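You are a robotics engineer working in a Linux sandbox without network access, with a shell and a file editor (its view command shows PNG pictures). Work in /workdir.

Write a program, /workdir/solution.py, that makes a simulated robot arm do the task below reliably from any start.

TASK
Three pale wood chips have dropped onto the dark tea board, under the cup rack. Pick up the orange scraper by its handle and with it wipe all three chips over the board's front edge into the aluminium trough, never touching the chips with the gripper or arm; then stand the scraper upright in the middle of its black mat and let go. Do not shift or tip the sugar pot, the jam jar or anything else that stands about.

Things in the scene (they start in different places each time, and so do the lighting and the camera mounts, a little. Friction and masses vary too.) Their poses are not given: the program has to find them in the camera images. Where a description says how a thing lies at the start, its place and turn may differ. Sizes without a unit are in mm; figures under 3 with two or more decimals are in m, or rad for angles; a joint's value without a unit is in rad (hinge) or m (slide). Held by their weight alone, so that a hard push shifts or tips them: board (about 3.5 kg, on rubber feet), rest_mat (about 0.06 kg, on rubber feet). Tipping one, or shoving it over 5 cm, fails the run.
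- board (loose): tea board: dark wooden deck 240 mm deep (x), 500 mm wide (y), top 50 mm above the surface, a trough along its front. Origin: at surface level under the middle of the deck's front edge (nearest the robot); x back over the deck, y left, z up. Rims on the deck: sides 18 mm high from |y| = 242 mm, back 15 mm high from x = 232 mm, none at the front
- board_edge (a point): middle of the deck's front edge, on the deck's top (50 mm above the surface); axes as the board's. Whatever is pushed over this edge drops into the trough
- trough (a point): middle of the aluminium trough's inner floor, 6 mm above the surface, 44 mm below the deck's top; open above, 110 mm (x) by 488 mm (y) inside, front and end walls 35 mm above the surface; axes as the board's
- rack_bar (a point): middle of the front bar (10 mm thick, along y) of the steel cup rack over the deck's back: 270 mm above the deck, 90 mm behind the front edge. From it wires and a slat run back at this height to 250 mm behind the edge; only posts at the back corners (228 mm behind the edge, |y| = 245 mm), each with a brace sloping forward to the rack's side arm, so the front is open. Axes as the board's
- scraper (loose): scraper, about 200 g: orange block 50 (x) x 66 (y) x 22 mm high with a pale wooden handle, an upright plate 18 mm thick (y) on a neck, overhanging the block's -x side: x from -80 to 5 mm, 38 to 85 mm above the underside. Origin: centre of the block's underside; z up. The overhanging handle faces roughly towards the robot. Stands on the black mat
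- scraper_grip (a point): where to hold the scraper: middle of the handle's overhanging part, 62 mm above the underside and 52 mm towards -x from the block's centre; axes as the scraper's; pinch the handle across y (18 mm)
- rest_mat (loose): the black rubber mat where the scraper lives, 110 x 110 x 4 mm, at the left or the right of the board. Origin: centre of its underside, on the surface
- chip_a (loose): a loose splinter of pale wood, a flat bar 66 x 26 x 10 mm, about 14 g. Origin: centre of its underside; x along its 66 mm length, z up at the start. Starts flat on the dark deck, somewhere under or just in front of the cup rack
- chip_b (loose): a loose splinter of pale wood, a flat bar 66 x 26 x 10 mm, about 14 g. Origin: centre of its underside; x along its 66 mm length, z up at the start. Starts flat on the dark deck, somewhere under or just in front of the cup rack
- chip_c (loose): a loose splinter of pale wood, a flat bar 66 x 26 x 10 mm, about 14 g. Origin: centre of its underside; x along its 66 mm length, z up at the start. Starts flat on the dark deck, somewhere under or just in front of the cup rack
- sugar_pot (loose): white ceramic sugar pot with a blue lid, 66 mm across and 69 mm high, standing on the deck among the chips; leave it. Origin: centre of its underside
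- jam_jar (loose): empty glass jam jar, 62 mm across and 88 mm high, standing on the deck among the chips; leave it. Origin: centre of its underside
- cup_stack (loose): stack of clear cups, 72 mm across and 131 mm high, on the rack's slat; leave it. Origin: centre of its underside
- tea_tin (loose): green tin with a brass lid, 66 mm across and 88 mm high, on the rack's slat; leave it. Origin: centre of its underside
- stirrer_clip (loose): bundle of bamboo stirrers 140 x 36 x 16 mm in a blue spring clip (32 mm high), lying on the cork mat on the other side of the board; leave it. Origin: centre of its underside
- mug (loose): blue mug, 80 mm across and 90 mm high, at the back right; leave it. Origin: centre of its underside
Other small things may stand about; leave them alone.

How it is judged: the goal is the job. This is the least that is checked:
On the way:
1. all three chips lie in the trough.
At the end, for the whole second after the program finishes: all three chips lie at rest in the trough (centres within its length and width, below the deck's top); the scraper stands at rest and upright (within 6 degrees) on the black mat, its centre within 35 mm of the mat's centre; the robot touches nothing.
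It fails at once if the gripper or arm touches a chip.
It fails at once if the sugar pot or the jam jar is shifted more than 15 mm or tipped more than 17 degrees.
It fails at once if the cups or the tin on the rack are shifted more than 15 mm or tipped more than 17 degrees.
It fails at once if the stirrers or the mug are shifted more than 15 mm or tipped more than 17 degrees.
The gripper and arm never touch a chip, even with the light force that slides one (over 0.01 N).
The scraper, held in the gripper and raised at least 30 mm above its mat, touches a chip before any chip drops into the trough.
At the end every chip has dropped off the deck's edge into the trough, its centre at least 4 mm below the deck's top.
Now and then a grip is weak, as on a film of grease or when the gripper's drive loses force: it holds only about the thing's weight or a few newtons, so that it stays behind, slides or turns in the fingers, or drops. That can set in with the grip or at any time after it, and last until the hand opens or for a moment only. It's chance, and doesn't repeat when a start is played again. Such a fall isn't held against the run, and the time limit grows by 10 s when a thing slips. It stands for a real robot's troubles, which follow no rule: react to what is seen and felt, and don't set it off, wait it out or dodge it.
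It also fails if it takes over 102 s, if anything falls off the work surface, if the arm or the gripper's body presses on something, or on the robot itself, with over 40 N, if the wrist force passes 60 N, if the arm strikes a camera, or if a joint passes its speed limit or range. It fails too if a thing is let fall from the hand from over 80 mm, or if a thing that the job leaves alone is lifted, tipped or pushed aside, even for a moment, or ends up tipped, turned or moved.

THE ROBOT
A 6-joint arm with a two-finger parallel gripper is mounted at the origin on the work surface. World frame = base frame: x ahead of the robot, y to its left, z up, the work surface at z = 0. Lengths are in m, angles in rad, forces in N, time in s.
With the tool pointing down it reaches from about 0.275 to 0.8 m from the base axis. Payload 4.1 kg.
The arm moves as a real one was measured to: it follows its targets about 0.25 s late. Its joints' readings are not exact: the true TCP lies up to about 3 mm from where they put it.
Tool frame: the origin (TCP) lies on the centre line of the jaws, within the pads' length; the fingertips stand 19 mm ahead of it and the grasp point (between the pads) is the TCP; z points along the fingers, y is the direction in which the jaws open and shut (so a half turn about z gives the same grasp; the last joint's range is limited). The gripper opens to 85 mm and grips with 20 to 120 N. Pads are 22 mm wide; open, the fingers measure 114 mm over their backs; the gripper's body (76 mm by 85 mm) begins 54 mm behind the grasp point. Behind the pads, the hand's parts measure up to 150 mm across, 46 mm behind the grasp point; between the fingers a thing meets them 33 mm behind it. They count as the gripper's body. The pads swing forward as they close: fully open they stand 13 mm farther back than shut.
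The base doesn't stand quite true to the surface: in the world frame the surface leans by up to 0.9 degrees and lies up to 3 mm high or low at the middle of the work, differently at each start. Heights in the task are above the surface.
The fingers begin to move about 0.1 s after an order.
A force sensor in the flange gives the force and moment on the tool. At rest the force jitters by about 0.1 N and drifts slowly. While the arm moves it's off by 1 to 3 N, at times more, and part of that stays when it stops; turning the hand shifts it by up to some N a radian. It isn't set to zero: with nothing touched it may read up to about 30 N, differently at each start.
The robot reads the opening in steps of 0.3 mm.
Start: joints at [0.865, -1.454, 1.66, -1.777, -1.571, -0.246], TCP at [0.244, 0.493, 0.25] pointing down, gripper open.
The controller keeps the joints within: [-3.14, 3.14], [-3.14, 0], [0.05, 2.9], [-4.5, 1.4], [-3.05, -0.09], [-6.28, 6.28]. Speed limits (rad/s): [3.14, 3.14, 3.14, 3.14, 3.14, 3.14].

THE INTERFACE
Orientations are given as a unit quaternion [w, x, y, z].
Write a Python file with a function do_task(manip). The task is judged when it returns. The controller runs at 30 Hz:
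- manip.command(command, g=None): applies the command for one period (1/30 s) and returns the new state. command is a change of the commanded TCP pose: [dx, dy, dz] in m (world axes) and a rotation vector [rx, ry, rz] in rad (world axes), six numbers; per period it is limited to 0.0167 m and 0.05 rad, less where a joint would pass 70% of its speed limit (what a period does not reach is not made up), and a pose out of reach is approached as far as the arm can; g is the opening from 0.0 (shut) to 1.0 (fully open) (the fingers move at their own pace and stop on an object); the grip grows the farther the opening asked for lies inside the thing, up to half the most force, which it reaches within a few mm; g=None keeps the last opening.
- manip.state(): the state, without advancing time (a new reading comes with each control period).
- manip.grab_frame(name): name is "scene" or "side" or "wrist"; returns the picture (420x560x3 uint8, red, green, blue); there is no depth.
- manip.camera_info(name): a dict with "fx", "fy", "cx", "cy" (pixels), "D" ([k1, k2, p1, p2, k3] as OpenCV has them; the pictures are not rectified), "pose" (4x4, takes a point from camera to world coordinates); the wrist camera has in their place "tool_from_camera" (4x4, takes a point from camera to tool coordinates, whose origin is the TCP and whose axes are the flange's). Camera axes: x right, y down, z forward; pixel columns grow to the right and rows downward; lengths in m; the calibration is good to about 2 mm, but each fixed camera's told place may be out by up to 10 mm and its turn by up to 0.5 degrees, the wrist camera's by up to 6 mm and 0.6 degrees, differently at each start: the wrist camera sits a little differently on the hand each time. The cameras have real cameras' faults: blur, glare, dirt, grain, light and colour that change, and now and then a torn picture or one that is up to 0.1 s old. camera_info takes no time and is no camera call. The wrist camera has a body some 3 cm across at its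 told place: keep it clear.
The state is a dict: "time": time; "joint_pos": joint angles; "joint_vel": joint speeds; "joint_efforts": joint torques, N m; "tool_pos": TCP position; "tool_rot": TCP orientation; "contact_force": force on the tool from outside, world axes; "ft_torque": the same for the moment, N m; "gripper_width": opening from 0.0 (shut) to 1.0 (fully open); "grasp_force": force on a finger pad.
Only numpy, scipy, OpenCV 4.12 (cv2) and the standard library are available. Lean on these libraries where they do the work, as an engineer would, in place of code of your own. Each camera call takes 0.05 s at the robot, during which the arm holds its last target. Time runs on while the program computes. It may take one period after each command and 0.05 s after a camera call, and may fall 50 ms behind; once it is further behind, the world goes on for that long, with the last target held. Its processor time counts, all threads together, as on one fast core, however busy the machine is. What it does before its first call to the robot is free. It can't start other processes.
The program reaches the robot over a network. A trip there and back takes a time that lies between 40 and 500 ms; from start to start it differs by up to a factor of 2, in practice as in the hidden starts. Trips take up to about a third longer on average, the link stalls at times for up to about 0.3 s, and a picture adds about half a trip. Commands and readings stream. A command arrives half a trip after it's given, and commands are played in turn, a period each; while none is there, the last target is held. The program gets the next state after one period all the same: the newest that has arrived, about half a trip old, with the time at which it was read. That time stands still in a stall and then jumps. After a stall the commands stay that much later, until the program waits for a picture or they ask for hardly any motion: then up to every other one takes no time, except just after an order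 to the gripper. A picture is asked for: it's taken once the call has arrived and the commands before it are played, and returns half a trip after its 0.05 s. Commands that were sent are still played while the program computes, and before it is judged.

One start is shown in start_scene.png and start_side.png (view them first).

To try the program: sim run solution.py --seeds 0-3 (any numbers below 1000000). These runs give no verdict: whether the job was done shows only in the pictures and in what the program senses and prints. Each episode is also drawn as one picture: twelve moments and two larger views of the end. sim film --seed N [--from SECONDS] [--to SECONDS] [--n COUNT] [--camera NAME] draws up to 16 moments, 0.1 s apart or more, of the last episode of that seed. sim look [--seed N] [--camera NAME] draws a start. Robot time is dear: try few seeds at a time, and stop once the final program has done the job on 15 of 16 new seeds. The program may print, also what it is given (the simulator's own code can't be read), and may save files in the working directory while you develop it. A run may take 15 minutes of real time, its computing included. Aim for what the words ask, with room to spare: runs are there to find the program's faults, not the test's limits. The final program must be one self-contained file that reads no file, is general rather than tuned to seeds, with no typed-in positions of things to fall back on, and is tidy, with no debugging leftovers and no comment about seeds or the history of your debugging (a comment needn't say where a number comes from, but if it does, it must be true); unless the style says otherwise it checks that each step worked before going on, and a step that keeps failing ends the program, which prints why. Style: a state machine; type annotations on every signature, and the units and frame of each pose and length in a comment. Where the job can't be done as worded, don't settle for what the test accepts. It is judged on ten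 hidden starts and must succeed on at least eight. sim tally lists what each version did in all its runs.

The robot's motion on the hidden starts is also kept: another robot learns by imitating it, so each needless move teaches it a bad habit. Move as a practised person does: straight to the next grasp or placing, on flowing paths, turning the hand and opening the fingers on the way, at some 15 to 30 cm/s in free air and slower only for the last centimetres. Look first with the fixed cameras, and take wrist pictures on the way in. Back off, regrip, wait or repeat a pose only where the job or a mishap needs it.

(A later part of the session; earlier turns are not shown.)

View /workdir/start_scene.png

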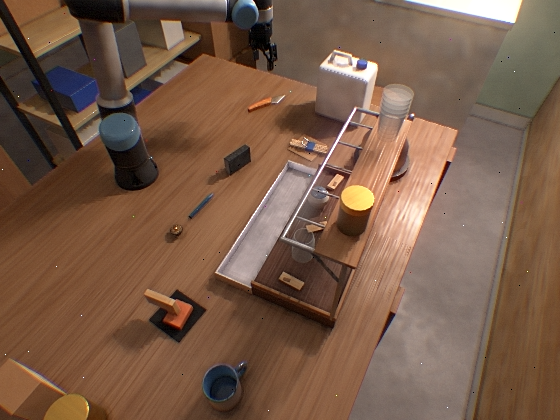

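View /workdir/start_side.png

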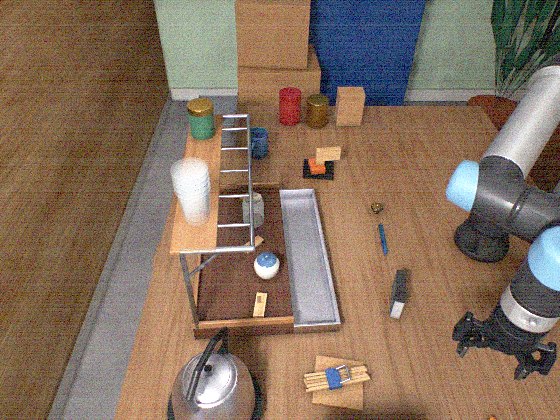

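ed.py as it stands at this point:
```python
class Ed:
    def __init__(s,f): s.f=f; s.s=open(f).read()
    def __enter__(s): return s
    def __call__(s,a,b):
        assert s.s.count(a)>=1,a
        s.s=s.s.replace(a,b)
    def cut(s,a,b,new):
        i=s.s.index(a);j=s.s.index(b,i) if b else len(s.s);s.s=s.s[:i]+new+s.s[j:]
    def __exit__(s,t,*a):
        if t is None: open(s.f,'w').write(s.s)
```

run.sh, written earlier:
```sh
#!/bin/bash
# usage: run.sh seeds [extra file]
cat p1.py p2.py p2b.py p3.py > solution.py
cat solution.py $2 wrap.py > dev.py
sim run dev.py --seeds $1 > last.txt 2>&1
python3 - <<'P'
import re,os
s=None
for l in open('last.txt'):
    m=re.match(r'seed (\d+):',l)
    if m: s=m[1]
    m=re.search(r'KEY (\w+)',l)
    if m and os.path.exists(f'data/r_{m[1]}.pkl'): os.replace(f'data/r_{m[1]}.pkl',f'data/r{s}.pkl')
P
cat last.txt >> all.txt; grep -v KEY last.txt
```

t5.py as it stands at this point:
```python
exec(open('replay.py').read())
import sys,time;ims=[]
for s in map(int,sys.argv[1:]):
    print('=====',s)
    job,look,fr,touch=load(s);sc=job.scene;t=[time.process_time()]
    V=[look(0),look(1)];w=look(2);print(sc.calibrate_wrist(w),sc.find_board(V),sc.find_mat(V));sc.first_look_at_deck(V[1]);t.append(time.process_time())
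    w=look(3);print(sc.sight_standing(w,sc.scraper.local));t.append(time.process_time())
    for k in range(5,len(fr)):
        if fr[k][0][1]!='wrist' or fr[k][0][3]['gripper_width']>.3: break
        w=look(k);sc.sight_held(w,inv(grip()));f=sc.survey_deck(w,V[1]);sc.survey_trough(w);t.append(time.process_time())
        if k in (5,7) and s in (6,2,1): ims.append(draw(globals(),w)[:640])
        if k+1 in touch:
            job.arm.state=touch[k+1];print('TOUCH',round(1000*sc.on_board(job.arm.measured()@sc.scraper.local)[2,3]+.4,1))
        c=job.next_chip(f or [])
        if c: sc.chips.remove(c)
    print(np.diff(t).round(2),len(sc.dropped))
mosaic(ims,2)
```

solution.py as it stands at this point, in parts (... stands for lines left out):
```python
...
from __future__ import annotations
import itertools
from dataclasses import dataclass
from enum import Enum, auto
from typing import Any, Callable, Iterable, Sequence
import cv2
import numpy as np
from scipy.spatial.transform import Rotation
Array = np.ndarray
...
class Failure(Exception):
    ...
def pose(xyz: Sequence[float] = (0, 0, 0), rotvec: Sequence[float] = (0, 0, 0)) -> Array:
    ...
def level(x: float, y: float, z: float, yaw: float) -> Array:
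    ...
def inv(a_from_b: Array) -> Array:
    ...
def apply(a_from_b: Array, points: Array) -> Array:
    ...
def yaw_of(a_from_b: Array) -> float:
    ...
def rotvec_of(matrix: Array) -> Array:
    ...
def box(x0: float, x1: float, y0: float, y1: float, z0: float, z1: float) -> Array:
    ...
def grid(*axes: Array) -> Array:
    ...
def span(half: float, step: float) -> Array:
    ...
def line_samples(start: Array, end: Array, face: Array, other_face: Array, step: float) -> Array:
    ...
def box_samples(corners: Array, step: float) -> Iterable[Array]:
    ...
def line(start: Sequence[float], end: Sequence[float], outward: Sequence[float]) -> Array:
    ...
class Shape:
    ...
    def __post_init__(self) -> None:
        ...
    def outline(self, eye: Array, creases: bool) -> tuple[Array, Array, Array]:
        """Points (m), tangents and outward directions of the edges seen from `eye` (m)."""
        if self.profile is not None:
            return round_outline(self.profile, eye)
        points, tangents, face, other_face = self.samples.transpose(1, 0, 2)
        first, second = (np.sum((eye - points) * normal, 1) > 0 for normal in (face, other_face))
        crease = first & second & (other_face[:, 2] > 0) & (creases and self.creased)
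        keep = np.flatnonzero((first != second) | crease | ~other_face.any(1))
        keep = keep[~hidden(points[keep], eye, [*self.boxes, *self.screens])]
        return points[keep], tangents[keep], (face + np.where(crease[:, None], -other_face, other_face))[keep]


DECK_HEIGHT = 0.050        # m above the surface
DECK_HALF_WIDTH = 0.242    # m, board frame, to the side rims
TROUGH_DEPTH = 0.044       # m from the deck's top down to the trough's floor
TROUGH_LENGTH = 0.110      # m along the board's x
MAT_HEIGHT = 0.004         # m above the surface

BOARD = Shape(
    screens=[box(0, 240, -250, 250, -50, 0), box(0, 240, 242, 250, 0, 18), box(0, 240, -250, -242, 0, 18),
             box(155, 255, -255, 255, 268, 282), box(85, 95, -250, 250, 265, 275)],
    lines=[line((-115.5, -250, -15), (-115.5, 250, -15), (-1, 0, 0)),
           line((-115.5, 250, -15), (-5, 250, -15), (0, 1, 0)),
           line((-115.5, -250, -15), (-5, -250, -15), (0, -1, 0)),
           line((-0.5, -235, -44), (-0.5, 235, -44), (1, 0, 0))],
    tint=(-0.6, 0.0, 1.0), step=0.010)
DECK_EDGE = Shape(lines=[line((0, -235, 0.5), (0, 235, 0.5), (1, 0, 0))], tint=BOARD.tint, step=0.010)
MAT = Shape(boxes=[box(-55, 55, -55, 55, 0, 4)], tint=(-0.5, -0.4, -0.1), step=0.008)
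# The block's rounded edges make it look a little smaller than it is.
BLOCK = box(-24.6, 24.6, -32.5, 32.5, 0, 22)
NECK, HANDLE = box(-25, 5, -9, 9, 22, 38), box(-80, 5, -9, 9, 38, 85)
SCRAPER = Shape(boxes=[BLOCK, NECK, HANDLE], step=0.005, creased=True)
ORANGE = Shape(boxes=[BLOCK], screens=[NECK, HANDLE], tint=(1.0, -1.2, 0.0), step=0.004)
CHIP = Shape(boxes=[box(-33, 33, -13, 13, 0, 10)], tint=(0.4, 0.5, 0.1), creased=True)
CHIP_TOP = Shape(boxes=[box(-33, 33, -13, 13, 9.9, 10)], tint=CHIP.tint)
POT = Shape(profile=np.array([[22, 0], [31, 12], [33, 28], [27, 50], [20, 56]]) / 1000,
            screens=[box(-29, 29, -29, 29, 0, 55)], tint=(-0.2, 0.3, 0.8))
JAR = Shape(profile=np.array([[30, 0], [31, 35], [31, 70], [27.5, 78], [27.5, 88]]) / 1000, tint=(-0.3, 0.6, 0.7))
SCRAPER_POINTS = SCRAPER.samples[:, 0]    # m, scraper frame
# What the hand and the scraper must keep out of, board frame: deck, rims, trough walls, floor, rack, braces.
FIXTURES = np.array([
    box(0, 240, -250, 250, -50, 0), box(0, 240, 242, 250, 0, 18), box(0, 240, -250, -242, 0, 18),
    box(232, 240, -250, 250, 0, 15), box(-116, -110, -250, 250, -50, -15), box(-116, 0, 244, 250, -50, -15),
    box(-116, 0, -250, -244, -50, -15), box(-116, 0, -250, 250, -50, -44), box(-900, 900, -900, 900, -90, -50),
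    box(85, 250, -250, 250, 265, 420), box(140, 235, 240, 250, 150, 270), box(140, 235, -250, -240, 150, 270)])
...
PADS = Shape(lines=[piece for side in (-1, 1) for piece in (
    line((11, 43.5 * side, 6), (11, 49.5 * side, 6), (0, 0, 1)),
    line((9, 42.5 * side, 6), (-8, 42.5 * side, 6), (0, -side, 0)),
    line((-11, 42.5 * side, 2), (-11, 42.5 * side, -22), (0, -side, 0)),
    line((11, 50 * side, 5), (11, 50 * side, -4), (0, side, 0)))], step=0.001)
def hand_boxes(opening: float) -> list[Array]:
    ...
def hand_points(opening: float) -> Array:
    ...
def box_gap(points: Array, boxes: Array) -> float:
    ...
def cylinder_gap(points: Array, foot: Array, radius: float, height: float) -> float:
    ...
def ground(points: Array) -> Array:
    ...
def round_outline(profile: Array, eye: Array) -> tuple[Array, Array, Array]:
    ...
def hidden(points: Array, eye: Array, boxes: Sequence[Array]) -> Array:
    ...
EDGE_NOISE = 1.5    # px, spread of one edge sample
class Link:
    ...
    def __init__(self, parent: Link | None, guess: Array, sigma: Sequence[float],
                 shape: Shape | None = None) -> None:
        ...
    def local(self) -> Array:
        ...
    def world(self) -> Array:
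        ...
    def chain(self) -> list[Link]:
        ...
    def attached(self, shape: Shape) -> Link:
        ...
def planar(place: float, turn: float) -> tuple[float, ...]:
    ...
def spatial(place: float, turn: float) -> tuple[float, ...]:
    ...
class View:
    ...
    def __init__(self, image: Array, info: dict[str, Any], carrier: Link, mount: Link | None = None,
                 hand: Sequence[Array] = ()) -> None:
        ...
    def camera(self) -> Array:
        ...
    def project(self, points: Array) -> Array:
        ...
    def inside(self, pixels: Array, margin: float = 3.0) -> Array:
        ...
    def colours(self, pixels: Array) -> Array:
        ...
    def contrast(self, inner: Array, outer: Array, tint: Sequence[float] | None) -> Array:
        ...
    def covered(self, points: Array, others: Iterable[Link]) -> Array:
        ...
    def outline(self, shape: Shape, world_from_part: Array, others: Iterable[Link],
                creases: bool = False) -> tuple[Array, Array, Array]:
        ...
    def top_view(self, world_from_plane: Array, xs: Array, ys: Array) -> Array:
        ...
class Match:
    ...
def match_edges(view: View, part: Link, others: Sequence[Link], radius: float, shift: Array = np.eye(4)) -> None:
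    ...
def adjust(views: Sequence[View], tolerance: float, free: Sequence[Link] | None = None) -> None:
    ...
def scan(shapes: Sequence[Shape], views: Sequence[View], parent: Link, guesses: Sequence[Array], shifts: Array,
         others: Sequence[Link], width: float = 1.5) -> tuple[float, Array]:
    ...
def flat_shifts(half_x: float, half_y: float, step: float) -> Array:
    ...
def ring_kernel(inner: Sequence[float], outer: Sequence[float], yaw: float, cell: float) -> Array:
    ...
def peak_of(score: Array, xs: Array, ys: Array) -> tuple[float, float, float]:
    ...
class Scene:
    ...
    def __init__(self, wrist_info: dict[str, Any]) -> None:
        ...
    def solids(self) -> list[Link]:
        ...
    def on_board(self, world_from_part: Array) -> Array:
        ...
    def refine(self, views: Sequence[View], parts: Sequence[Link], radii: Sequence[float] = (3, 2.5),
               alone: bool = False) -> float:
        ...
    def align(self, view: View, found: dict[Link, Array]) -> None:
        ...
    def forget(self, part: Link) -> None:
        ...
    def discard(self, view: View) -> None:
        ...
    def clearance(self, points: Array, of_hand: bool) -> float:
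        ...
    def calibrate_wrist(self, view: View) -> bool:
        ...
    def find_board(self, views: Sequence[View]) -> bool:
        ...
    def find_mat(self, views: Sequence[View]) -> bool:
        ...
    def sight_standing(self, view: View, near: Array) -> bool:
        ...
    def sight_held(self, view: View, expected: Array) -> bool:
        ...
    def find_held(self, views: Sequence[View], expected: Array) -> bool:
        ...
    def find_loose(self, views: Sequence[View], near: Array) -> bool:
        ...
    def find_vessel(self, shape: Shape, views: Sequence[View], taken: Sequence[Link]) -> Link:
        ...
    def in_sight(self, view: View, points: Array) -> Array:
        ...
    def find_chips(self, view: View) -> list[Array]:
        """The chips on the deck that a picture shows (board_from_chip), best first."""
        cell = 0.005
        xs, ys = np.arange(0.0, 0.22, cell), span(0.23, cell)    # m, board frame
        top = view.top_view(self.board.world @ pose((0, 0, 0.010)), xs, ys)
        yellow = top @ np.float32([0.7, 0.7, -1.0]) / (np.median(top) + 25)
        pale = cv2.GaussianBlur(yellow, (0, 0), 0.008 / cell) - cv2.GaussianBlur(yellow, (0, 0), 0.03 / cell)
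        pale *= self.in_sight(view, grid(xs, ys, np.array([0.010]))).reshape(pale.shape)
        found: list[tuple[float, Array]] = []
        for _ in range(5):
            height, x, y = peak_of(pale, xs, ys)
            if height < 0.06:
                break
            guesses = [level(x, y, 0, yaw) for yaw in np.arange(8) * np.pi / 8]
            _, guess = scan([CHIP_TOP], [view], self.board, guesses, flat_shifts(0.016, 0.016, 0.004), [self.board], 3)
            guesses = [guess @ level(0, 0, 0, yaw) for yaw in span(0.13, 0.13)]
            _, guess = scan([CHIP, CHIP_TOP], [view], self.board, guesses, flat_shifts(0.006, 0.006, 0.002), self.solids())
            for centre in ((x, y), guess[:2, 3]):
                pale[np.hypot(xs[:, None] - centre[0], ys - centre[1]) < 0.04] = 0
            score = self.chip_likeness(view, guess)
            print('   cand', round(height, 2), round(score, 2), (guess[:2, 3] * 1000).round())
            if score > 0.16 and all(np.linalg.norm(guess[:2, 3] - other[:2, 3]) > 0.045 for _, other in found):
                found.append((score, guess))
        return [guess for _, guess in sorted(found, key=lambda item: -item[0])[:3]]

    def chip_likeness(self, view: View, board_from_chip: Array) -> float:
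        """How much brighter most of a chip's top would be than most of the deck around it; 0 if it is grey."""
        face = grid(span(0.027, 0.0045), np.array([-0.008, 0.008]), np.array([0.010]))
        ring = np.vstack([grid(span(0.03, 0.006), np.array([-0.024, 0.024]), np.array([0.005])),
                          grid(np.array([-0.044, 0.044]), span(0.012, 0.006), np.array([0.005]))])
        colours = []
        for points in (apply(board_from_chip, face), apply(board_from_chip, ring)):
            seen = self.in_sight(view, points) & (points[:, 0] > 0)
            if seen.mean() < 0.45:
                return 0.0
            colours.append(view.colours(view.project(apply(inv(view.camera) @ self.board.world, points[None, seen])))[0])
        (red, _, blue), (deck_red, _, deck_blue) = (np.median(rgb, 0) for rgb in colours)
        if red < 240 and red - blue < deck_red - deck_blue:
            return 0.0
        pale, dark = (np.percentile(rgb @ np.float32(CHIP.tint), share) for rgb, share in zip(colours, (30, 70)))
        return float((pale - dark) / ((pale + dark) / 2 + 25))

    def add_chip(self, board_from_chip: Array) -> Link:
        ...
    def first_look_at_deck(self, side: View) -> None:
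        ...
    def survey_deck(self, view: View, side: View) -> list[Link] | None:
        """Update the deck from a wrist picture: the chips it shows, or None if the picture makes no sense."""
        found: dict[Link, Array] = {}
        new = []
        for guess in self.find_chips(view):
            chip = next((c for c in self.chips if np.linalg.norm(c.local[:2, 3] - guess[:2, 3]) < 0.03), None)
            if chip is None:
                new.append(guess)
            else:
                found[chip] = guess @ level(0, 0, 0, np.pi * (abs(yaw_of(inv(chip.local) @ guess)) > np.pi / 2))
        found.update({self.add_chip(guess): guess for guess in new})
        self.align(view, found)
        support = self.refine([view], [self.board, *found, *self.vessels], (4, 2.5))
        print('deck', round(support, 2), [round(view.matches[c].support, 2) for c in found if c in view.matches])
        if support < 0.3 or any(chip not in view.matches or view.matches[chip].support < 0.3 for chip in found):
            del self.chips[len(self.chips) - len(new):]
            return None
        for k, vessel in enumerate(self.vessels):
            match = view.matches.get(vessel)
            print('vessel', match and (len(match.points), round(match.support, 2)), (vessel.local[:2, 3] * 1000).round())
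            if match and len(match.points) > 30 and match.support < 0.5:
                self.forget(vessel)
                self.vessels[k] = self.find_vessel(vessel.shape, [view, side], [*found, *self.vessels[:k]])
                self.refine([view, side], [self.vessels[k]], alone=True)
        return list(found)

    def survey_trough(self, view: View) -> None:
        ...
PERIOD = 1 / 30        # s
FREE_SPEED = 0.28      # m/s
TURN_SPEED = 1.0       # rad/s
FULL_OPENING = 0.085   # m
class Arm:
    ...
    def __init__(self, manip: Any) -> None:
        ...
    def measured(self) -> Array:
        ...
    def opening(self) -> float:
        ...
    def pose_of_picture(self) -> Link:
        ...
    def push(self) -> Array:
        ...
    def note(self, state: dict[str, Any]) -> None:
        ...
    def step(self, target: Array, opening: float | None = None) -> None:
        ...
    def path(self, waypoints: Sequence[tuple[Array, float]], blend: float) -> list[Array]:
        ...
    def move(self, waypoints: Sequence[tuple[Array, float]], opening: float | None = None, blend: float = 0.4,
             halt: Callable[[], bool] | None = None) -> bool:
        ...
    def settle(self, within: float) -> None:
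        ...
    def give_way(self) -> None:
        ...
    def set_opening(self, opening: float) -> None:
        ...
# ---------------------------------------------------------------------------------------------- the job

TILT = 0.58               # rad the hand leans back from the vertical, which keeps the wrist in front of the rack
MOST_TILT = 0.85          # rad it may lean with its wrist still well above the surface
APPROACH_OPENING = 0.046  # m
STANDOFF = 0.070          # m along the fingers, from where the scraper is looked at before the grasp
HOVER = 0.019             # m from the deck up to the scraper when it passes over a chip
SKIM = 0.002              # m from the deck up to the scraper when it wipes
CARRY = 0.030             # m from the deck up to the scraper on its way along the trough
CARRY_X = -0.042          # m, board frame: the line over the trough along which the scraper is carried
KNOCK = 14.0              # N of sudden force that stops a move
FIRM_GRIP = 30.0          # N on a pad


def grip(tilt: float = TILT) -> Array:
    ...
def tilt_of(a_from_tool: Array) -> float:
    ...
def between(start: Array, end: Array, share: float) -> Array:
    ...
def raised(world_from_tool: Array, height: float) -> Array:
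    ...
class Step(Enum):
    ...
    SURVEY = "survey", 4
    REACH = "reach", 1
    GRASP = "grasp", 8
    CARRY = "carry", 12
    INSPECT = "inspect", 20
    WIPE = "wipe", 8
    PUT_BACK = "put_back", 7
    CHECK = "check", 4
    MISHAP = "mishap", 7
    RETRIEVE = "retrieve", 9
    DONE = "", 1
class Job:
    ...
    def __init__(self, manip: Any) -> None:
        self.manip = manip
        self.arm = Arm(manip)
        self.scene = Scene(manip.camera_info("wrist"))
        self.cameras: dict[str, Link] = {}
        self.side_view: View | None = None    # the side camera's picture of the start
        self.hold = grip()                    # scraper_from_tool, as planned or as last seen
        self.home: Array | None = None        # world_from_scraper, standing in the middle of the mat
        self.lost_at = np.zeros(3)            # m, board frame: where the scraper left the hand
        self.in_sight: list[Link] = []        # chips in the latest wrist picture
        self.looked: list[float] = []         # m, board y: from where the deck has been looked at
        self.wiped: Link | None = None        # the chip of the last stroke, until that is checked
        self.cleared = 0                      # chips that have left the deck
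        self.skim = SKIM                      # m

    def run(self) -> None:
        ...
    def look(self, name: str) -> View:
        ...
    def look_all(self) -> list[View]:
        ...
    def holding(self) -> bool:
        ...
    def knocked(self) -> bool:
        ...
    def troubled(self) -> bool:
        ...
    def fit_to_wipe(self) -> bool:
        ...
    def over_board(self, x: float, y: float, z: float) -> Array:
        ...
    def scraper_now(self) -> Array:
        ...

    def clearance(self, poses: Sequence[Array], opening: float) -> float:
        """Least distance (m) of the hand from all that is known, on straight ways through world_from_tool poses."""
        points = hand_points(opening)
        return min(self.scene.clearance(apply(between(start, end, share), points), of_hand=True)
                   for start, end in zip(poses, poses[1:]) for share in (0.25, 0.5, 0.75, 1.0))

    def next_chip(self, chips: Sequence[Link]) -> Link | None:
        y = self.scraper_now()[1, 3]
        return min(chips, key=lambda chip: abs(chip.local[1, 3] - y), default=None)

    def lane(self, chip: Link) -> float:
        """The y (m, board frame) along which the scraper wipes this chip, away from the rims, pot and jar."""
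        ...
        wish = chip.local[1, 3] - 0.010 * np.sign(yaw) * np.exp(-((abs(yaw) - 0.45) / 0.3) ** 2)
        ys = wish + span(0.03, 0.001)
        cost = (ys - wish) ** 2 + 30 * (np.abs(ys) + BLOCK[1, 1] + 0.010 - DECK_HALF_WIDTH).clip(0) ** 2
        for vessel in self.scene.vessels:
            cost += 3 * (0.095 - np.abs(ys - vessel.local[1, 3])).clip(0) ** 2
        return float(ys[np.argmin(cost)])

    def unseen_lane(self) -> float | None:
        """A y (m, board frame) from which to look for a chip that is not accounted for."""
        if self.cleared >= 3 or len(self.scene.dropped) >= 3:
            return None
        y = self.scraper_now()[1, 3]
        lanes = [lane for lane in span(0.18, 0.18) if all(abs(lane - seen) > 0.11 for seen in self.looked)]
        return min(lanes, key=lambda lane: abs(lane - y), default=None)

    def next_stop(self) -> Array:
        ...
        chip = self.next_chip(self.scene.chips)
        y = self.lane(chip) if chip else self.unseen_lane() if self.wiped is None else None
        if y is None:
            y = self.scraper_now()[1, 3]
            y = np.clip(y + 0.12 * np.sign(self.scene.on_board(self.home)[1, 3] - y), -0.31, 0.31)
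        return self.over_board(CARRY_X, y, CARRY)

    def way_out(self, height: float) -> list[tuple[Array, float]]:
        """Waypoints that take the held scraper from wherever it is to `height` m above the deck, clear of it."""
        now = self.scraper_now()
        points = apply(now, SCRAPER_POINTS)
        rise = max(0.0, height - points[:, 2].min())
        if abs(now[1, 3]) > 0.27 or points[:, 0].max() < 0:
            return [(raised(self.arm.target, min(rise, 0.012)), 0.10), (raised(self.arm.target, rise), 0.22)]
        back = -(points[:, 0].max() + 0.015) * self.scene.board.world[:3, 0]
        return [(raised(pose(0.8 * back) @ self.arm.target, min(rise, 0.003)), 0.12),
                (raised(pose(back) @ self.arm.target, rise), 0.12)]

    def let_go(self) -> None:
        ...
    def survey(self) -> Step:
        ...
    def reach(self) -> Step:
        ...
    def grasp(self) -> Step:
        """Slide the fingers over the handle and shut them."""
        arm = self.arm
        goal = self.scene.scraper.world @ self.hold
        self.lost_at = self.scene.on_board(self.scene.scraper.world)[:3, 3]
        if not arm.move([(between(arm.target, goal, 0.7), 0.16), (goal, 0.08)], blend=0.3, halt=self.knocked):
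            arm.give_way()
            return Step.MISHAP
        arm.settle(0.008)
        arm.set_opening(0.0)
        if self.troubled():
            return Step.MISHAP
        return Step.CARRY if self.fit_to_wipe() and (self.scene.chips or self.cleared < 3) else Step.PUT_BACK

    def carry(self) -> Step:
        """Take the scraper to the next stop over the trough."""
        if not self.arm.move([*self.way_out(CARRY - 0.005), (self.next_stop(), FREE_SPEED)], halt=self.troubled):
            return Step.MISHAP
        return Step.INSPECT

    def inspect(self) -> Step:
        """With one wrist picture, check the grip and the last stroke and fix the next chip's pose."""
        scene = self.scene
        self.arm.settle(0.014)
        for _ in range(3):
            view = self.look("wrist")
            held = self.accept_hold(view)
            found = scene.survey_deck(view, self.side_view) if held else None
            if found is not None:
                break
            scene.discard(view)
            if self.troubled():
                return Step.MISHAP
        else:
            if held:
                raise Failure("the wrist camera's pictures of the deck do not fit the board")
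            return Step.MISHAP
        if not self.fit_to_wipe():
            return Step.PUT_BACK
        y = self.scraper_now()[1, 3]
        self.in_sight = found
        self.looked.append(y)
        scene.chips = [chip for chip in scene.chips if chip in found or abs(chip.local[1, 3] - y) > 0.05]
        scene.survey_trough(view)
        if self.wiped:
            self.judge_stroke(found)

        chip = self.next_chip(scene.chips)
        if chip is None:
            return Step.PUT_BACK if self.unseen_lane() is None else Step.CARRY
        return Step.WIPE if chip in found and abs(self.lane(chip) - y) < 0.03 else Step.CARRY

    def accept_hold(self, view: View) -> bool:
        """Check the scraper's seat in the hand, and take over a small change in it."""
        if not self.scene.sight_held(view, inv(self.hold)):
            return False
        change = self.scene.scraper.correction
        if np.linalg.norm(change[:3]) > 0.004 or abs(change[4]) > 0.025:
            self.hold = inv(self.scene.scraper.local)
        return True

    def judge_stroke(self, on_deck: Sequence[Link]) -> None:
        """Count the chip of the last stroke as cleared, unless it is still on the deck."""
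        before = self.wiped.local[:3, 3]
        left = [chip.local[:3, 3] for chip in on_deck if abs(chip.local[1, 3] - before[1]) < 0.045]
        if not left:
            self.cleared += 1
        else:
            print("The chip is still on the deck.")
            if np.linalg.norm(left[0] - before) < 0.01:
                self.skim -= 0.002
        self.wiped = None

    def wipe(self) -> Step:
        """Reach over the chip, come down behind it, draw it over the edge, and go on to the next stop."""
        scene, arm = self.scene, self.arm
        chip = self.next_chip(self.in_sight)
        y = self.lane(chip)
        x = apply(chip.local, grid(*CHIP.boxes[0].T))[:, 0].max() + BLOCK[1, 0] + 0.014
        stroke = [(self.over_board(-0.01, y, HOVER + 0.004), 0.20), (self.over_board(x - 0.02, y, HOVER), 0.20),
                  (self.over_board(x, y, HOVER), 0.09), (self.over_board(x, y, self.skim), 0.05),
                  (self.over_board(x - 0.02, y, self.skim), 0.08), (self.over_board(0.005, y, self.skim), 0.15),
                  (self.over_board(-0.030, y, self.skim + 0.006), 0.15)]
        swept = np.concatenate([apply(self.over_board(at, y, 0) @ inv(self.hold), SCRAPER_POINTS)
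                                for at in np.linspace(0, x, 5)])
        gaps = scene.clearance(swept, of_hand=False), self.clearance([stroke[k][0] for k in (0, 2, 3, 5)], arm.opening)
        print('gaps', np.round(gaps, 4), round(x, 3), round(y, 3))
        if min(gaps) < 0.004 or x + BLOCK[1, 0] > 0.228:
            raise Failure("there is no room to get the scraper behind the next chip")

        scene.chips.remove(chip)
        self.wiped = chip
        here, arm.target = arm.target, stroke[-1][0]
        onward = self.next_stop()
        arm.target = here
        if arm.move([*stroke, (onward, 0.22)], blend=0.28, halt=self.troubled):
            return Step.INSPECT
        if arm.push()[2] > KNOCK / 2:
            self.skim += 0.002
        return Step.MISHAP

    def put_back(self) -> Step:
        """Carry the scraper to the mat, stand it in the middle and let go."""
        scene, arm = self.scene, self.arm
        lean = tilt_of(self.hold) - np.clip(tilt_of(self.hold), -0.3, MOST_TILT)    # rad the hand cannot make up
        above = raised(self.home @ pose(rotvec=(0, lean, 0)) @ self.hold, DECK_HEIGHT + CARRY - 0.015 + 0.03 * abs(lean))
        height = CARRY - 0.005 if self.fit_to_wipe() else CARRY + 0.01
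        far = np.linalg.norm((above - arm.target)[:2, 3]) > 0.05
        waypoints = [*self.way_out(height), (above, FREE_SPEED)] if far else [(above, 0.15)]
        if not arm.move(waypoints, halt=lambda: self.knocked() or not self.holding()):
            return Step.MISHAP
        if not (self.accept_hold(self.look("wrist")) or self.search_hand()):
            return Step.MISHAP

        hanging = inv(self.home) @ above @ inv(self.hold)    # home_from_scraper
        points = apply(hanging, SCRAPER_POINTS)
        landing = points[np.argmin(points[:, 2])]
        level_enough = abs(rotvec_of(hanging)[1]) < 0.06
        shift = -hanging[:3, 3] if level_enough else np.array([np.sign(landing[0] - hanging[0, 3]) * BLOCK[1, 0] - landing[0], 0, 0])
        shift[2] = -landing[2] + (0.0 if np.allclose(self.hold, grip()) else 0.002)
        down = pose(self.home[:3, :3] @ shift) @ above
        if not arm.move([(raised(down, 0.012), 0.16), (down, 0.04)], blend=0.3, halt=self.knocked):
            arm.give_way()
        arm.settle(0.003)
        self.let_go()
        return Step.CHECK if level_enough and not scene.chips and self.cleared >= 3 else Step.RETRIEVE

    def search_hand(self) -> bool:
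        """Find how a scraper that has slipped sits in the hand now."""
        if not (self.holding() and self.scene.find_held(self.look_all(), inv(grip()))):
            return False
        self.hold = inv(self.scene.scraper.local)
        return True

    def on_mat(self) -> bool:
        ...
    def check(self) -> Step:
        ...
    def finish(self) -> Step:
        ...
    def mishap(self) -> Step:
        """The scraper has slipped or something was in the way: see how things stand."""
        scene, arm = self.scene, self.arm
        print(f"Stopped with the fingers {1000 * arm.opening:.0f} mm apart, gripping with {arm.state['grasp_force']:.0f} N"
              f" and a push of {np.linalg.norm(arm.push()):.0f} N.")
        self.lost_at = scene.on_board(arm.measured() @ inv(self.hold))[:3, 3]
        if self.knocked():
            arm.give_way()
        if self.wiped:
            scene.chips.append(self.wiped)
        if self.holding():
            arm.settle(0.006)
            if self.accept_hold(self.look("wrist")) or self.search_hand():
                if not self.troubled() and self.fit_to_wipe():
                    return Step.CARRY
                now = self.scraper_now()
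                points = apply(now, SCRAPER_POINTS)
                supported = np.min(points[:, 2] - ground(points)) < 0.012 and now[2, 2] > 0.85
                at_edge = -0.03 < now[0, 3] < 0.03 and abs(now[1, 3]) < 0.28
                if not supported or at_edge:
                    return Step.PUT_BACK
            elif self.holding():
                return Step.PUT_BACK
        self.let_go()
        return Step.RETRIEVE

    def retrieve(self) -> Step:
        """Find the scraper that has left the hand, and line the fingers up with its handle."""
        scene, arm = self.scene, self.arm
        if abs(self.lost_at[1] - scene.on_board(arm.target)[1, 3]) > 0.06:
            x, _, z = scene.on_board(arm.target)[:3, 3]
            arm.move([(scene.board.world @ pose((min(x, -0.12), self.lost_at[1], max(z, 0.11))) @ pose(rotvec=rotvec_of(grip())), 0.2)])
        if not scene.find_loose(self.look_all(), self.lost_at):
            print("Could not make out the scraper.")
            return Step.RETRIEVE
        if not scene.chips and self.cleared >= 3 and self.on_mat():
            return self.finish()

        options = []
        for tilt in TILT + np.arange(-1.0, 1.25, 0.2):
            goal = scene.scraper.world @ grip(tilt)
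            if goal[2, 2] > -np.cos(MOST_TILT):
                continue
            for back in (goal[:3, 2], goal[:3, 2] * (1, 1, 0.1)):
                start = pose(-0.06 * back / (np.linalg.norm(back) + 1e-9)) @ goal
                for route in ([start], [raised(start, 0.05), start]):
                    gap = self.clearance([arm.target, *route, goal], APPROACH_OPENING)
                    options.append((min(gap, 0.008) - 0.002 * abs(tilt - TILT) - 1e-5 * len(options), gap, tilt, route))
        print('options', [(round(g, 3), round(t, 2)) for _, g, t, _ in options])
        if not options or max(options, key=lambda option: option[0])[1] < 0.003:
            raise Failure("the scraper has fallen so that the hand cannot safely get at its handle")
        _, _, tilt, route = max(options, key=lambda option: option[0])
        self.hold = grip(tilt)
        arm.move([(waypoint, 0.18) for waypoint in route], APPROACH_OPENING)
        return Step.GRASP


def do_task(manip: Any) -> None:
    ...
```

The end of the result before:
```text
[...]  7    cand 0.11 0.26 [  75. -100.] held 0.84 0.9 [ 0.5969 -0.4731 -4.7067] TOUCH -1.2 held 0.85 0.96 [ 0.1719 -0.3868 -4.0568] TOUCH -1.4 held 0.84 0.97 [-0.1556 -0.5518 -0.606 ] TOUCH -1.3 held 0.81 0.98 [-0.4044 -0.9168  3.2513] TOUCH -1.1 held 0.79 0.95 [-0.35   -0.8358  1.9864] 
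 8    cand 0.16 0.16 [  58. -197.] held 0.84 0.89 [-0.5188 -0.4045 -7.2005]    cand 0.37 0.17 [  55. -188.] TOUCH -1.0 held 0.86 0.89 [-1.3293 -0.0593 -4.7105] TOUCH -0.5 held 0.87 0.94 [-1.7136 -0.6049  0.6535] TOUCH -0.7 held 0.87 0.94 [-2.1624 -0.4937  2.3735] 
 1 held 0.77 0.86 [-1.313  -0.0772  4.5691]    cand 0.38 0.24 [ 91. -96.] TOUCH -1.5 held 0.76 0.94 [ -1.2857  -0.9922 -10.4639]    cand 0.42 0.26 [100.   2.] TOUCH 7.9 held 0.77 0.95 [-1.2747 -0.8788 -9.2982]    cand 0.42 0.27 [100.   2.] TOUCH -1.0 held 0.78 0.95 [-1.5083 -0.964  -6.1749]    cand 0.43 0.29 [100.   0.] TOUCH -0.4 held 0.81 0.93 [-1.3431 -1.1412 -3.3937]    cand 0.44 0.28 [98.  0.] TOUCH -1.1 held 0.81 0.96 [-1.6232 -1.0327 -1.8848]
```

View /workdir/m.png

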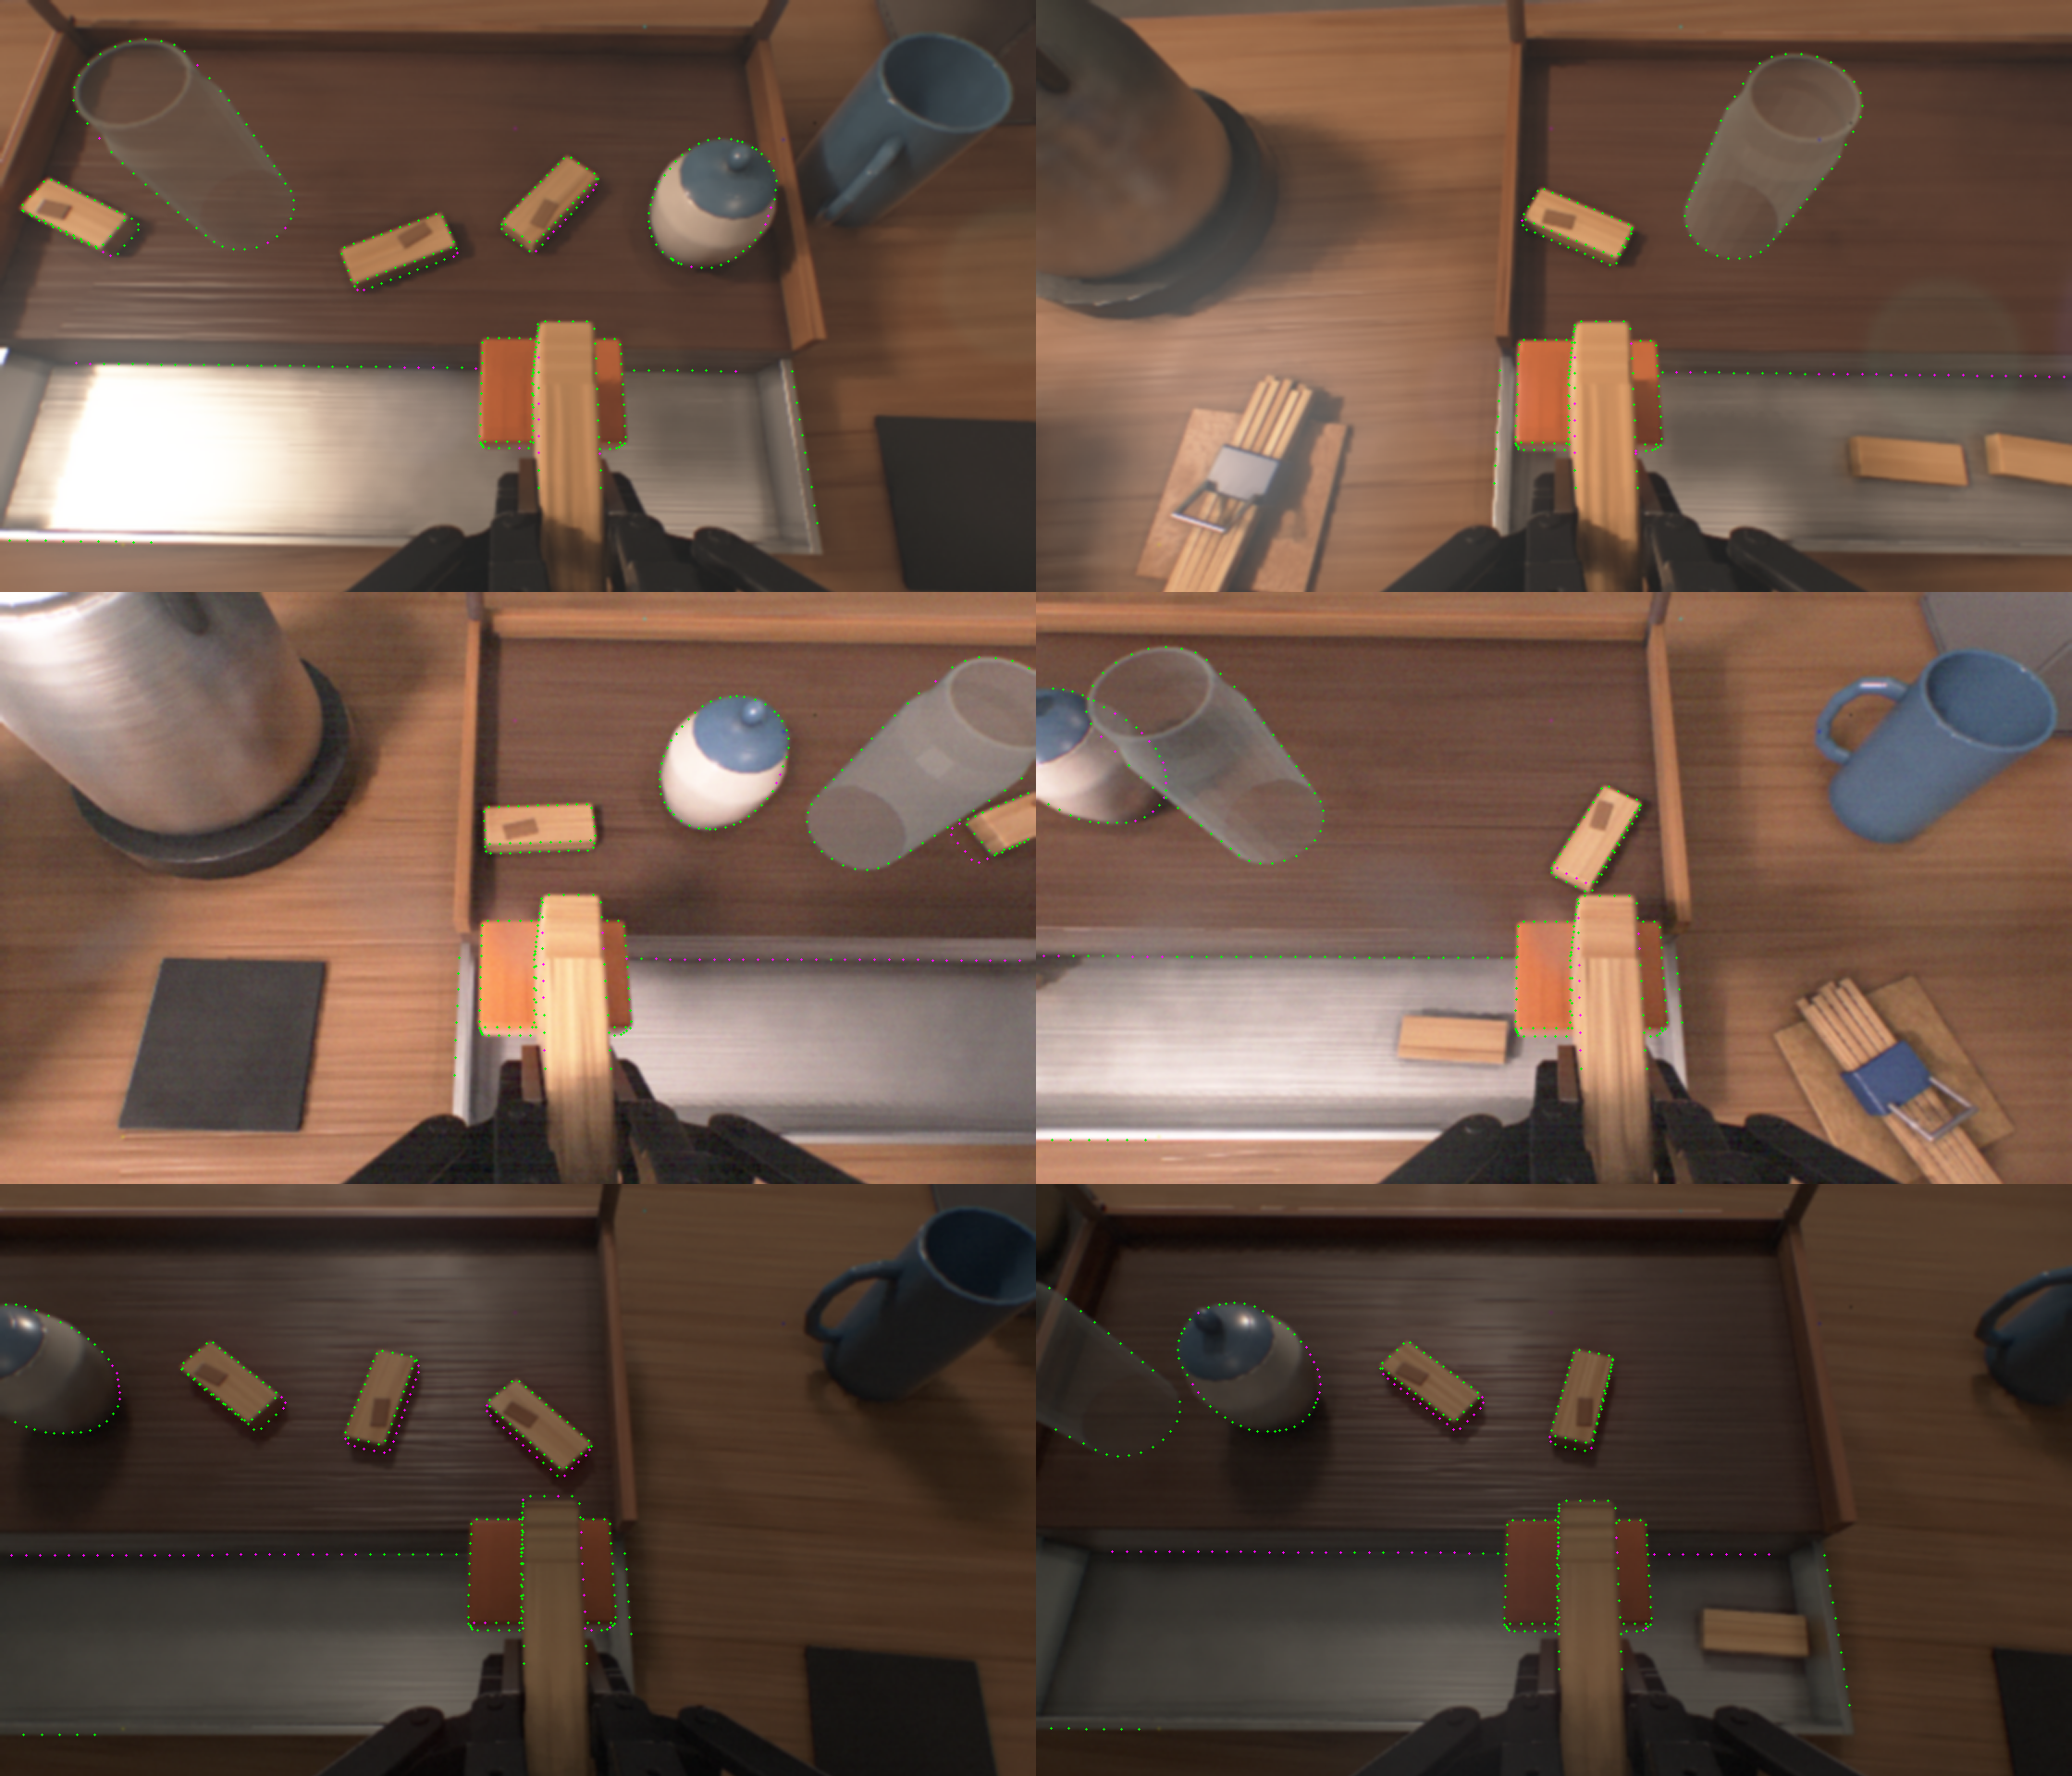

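```bash
cd /workdir; python3 - <<'E'
from ed import Ed
with Ed('p1.py') as r:
    r("screens=[box(-29, 29, -29, 29, 0, 55)]","screens=[box(-33, 33, -33, 33, 8, 52), box(-22, 22, -22, 22, 0, 69)]")
    r("69)], tint=(-0.2","69)],\n            tint=(-0.2")
with Ed('p2.py') as r:
    r("np.percentile(rgb @ np.float32(CHIP.tint), share) for rgb, share in zip(colours, (30, 70)))","np.percentile(rgb @ np.float32([0.7, 0.7, -0.5]), share) for rgb, share in zip(colours, (45, 70)))")
    r("if score > 0.16 and","if score > 0.17 and")
    r.cut("        support = self.refine([view], [self.board, *found","            del self.chips",'''        self.refine([view], [self.board, *found, *self.vessels], (4, 2.5))
        supports = [view.matches[part].support for part in (self.board, *found, *self.vessels) if part in view.matches]
        print('deck', np.round(supports, 2))
        if not supports or np.median(supports) < 0.35:
''')
with Ed('p3.py') as r:
    r("SKIM = 0.002 ","SKIM = 0.0015")
    r('''        self.hold = grip()                    # scraper_from_tool, as planned or as last seen
''','''        self.seat = grip()                    # scraper_from_tool, as grasped or as it has slipped since
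        self.hold = grip()                    # scraper_from_tool, as last seen
''')
    r.cut("    def next_chip(","    def lane(",'''    @staticmethod
    def nearest(chips: Sequence[Link], y: float) -> Link | None:
        """The chip nearest to y (m, board frame)."""
        return min(chips, key=lambda chip: abs(chip.local[1, 3] - y), default=None)

''')
    r.cut("    def unseen_lane(","    def way_out(",'''    def unseen_lane(self, y: float) -> float | None:
        """The nearest place to y (m, board frame) from which to look for a chip that is not accounted for."""
        lanes = [lane for lane in span(0.18, 0.18) if all(abs(lane - seen) > 0.11 for seen in self.looked)]
        return min(lanes, key=lambda lane: abs(lane - y), default=None) if self.cleared < 3 else None

    def work_left(self) -> bool:
        return bool(self.scene.chips) or self.unseen_lane(0.0) is not None

    def next_stop(self, y: float) -> Array:
        """world_from_tool over the trough, coming from y (m, board frame): before a chip, or else on the way home."""
        chip = self.nearest(self.scene.chips, y)
        if chip:
            y = self.lane(chip)
        elif self.work_left() and self.wiped is None:
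            y = self.unseen_lane(y)
        else:
            y = np.clip(y + 0.12 * np.sign(self.scene.on_board(self.home)[1, 3] - y), -0.31, 0.31)
        return self.over_board(CARRY_X, y, CARRY)

''')
    r("goal = self.scene.scraper.world @ self.hold\n","self.hold = self.seat\n        goal = self.scene.scraper.world @ self.seat\n")
    r("self.fit_to_wipe() and (self.scene.chips or self.cleared < 3) else","self.fit_to_wipe() and self.work_left() else")
    r('''        if not self.arm.move([*self.way_out(CARRY - 0.005), (self.next_stop(), FREE_SPEED)], halt=self.troubled):
            return Step.MISHAP
        return Step.INSPECT
''','''        waypoints = [*self.way_out(CARRY - 0.005), (self.next_stop(self.scraper_now()[1, 3]), FREE_SPEED)]
        return Step.INSPECT if self.arm.move(waypoints, halt=self.troubled) else Step.MISHAP
''')
    r.cut("        self.in_sight = found","    def judge_stroke",'''        self.looked.append(y)
        scene.survey_trough(view)
        if self.wiped:
            self.judge_stroke(found)
        # A chip that only the side camera reported is given up once all three are accounted for without it.
        sure = [chip for chip in scene.chips if any(chip in seen.matches for seen in scene.views if seen.mount)]
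        scene.chips = [chip for chip in (sure if len(sure) + self.cleared >= 3 else scene.chips)
                       if chip in found or abs(chip.local[1, 3] - y) > 0.05]

        chip = self.nearest(scene.chips, y)
        if chip in found and abs(self.lane(chip) - y) < 0.03:
            return Step.WIPE
        return Step.CARRY if self.work_left() else Step.PUT_BACK

    def accept_hold(self, view: View) -> bool:
        """Measure how the scraper sits in the hand; False if it has moved much or is gone."""
        if not self.scene.sight_held(view, inv(self.seat)):
            return False
        self.hold = inv(self.scene.scraper.local)
        change = self.scene.scraper.correction
        if np.linalg.norm(change[:3]) > 0.005 or abs(change[4]) > 0.03:
            self.seat = self.hold
        return True

''')
    r("        self.in_sight: list[Link] = []        # chips in the latest wrist picture\n","")
    r("chip = self.next_chip(self.in_sight)","chip = self.nearest(scene.chips, self.scraper_now()[1, 3])")
    r.cut("        here, arm.target =","            return Step.INSPECT","        if arm.move([*stroke, (self.next_stop(y), 0.22)], blend=0.28, halt=self.troubled):\n")
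    r("lean = tilt_of(self.hold) - np.clip(tilt_of(self.hold),","lean = tilt_of(self.seat) - np.clip(tilt_of(self.seat),")
    r("pose(rotvec=(0, lean, 0)) @ self.hold,","pose(rotvec=(0, lean, 0)) @ self.seat,")
    r("above @ inv(self.hold) ","above @ inv(self.seat) ")
    r("np.allclose(self.hold, grip())","np.allclose(self.seat, grip())")
    r("level_enough and not scene.chips and self.cleared >= 3 else","level_enough and not self.work_left() else")
    r("if not scene.chips and self.cleared >= 3 and self.on_mat()","if not self.work_left() and self.on_mat()")
    r("        self.hold = inv(self.scene.scraper.local)\n        return True\n\n    def on_mat","        self.seat = self.hold = inv(self.scene.scraper.local)\n        return True\n\n    def on_mat")
    r("self.hold = grip(tilt)","self.seat = grip(tilt)")
    r("        if self.wiped:\n            scene.chips.append(self.wiped)","        if self.wiped and self.wiped not in scene.chips:\n            scene.chips.append(self.wiped)")
with Ed('t5.py') as r:
    r("c=job.next_chip(f or [])","c=job.nearest(f or [],job.scraper_now()[1,3])")
E
cat p1.py p2.py p3.py > solution.py
export OMP_NUM_THREADS=1 OPENBLAS_NUM_THREADS=1; python3 t5.py 2 3 4 5 6 7 8 1 > o.txt 2>&1; awk '!/cand/ || ($3>0.08 && $3<0.4)' o.txt | grep  "==\|cand\|Err" | tr '\n' ' ' | sed 's/=====/\n/g'; ./run.sh 10-13 | awk '!/cand/ || ($3>0.08 && $3<0.35)' | grep -v "vessel\|trough "
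```

```text

 2 
 3 
 4 
 5    cand 0.24 0.1 [  66. -192.]    cand 0.12 0.27 [75. 95.]    cand 0.1 0.11 [ 22. 227.]    cand 0.09 0.18 [ 54. 104.]    cand 0.15 0.14 [162. 208.]    cand 0.12 0.16 [182. 216.]    cand 0.08 0.35 [ 14. 201.]    cand 0.34 0.16 [152. 215.] 
 6    cand 0.11 0.33 [ 66. -83.]    cand 0.37 0.37 [ 69. -92.]    cand 0.11 0.11 [182. 205.] 
 7    cand 0.19 0.39 [ 62. 103.]    cand 0.11 0.22 [  75. -100.] 
 8    cand 0.16 0.26 [  58. -197.]    cand 0.15 0.39 [68. 92.]    cand 0.09 0.3 [108.  12.]    cand 0.06 0.24 [ 51. 115.]    cand 0.37 0.3 [  55. -188.] 
 1    cand 0.38 0.35 [ 91. -96.]    cand 0.42 0.36 [100.   2.]    cand 0.42 0.36 [100.   2.]    cand 0.43 0.38 [100.   0.]    cand 0.44 0.37 [98.  0.] seed 10: ran (27.97 s, 1.52 s of it while the program computed)
  peaks (forces smoothed over 0.04 s; joint_speed as a share of its limit): {'wrist_N': 12.71, 'joint_speed': 0.3}
  printed:
      0.0 s  SURVEY
    board [1.0, 1.0]
    mat 0.9674587249755859 [1.0, 0.9460223913192749]
      0.5 s  REACH
    standing 0.9292044246897978
    standing support 0.8569834232330322
      5.4 s  GRASP
      7.1 s  CARRY
      8.4 s  INSPECT
    held 0.86 0.93 [ 0.231  -0.8734 -1.4953]
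    deck [1.   0.98 0.88 0.94 0.52]
      8.8 s  WIPE
    gaps [0.1284 0.0119] 0.165 -0.2
     12.7 s  INSPECT
    held 0.89 1.0 [-0.345  -0.1881 -0.8489]
    deck [0.94 0.71 0.83 0.92 0.78]
     13.1 s  WIPE
    gaps [0.0291 0.0127] 0.14 -0.1
     17.1 s  INSPECT
    held 0.85 0.98 [-1.0834 -0.1557  3.7368]
    deck [0.79 0.98 0.88 0.96]
     17.5 s  WIPE
    gaps [0.035  0.0129] 0.149 0.095
     21.2 s  INSPECT
    held 0.87 1.0 [-1.2964 -0.2935  5.4665]
    deck [0.91 0.84 0.82]
     21.6 s  PUT_BACK
    held 0.83 0.97 [-1.6195  0.3613  0.8253]
     25.9 s  CHECK
    standing 0.9317023333381204
    standing support 0.9662162065505981
seed 11: ran (27.45 s, 1.85 s of it while the program computed)
  peaks (forces smoothed over 0.04 s; joint_speed as a share of its limit): {'wrist_N': 6.84, 'joint_speed': 0.3}
  printed:
      0.0 s  SURVEY
    board [1.0, 1.0]
    mat 0.9551304578781128 [0.958975613117218, 1.0]
       cand 0.33 0.3 [  61. -194.]
      0.6 s  REACH
    standing 0.8283719789414179
    standing support 0.9792525768280029
      3.4 s  GRASP
      5.2 s  CARRY
      7.1 s  INSPECT
    held 0.84 0.82 [ 0.0746 -3.4387 -8.423 ]
    deck [0.4  0.83 1.   0.96 0.85 0.95]
      7.5 s  WIPE
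    gaps [0.0448 0.009 ] 0.169 0.091
     11.4 s  INSPECT
    held 0.85 0.94 [-0.6573 -2.348  -6.6889]
    deck [0.65 0.69 1.   0.83 0.96]
     11.9 s  WIPE
    gaps [0.0382 0.0142] 0.13 -0.001
     15.9 s  INSPECT
    held 0.85 0.93 [-1.1194 -2.2916 -4.1116]
    deck [0.93 0.69 0.99]
     16.4 s  WIPE
    gaps [0.0329 0.0106] 0.138 -0.199
     20.0 s  INSPECT
    held 0.86 0.95 [-1.5853 -1.8733 -0.7384]
    deck [0.72 0.42 0.99]
     20.6 s  PUT_BACK
    held 0.71 0.86 [-1.769  -1.7282  0.9178]
     25.4 s  CHECK
    standing 0.898317155383882
    standing support 0.9594066739082336
seed 12: ran (28.09 s, 1.55 s of it while the program computed)
  peaks (forces smoothed over 0.04 s; joint_speed as a share of its limit): {'wrist_N': 7.06, 'joint_speed': 0.28}
  printed:
      0.0 s  SURVEY
    board [1.0, 1.0]
    mat 0.8976324796676636 [1.0, 1.0]
      0.6 s  REACH
    standing 0.8411337988717216
    standing support 0.8675462007522583
      5.4 s  GRASP
      7.0 s  CARRY
      8.7 s  INSPECT
    held 0.78 0.75 [ 0.784  -1.9063 -8.2324]
    deck [0.68 0.67 0.86 0.36]
      9.1 s  WIPE
    gaps [0.2082 0.0105] 0.17 -0.18
     12.9 s  INSPECT
    held 0.73 0.84 [-1.1256  0.4061 -3.7064]
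       cand 0.3 0.26 [65.  6.]
    deck [0.7  0.95 0.89 0.37 0.23]
     13.4 s  WIPE
    gaps [0.1246 0.0131] 0.154 -0.095
     17.2 s  INSPECT
    held 0.78 0.83 [ 0.2066 -0.687  -9.0191]
       cand 0.1 0.1 [105. 191.]
    deck [0.62 0.9  0.47 0.34]
     17.7 s  WIPE
    gaps [0.0321 0.0118] 0.138 -0.005
     21.3 s  INSPECT
    held 0.72 0.81 [ 0.2137 -1.4841 -4.3218]
    deck [0.72 0.38 0.25]
     21.8 s  PUT_BACK
    held 0.7 0.86 [-1.5487  0.5401  3.5301]
     26.0 s  CHECK
    standing 0.8673206283932641
    standing support 0.8297868967056274
seed 13: ran (29.9 s, 1.61 s of it while the program computed)
  peaks (forces smoothed over 0.04 s; joint_speed as a share of its limit): {'wrist_N': 5.84, 'joint_speed': 0.28}
  printed:
      0.0 s  SURVEY
    board [1.0, 1.0]
    mat 0.964402437210083 [1.0, 0.9772727489471436]
      0.7 s  REACH
    standing 0.9076840749043904
    standing support 0.8908638954162598
      5.4 s  GRASP
      7.1 s  CARRY
      8.9 s  INSPECT
    held 0.83 0.82 [ 0.0195 -2.1223 -3.8637]
    deck [0.84 0.99 0.67 0.91 0.41 0.94]
      9.5 s  WIPE
    gaps [0.0289 0.0105] 0.157 -0.095
     13.2 s  INSPECT
    held 0.86 0.93 [-0.5439 -0.9475 -4.0215]
       cand 0.27 0.17 [ 12. 190.]
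    deck [0.8  0.81 0.71 0.65 0.94]
     13.9 s  WIPE
    gaps [0.1201 0.0283] 0.115 -0.004
     17.2 s  INSPECT
    held 0.85 0.93 [-0.6544 -0.7087 -2.8614]
       cand 0.16 0.19 [162. 217.]
       cand 0.14 0.15 [ 10. 195.]
    deck [0.57 0.79 0.42 0.75 1.  ]
     17.8 s  WIPE
    gaps [0.0284 0.012 ] 0.148 0.096
     21.5 s  INSPECT
    held 0.83 0.93 [-0.7481 -0.5117 -1.7794]
       cand 0.13 0.16 [172. 203.]
    deck [0.49 0.92]
     22.1 s  PUT_BACK
    held 0.86 0.91 [-1.286  -0.1714  2.0698]
     27.8 s  CHECK
    standing 0.9334525834946406
    standing support 0.884353756904602
seed 10 drawn, picture: /workdir/pics/film_27_10.png
seed 11 drawn, picture: /workdir/pics/film_27_11.png
seed 12 drawn, picture: /workdir/pics/film_27_12.png
seed 13 drawn, picture: /workdir/pics/film_27_13.png
4 run
```

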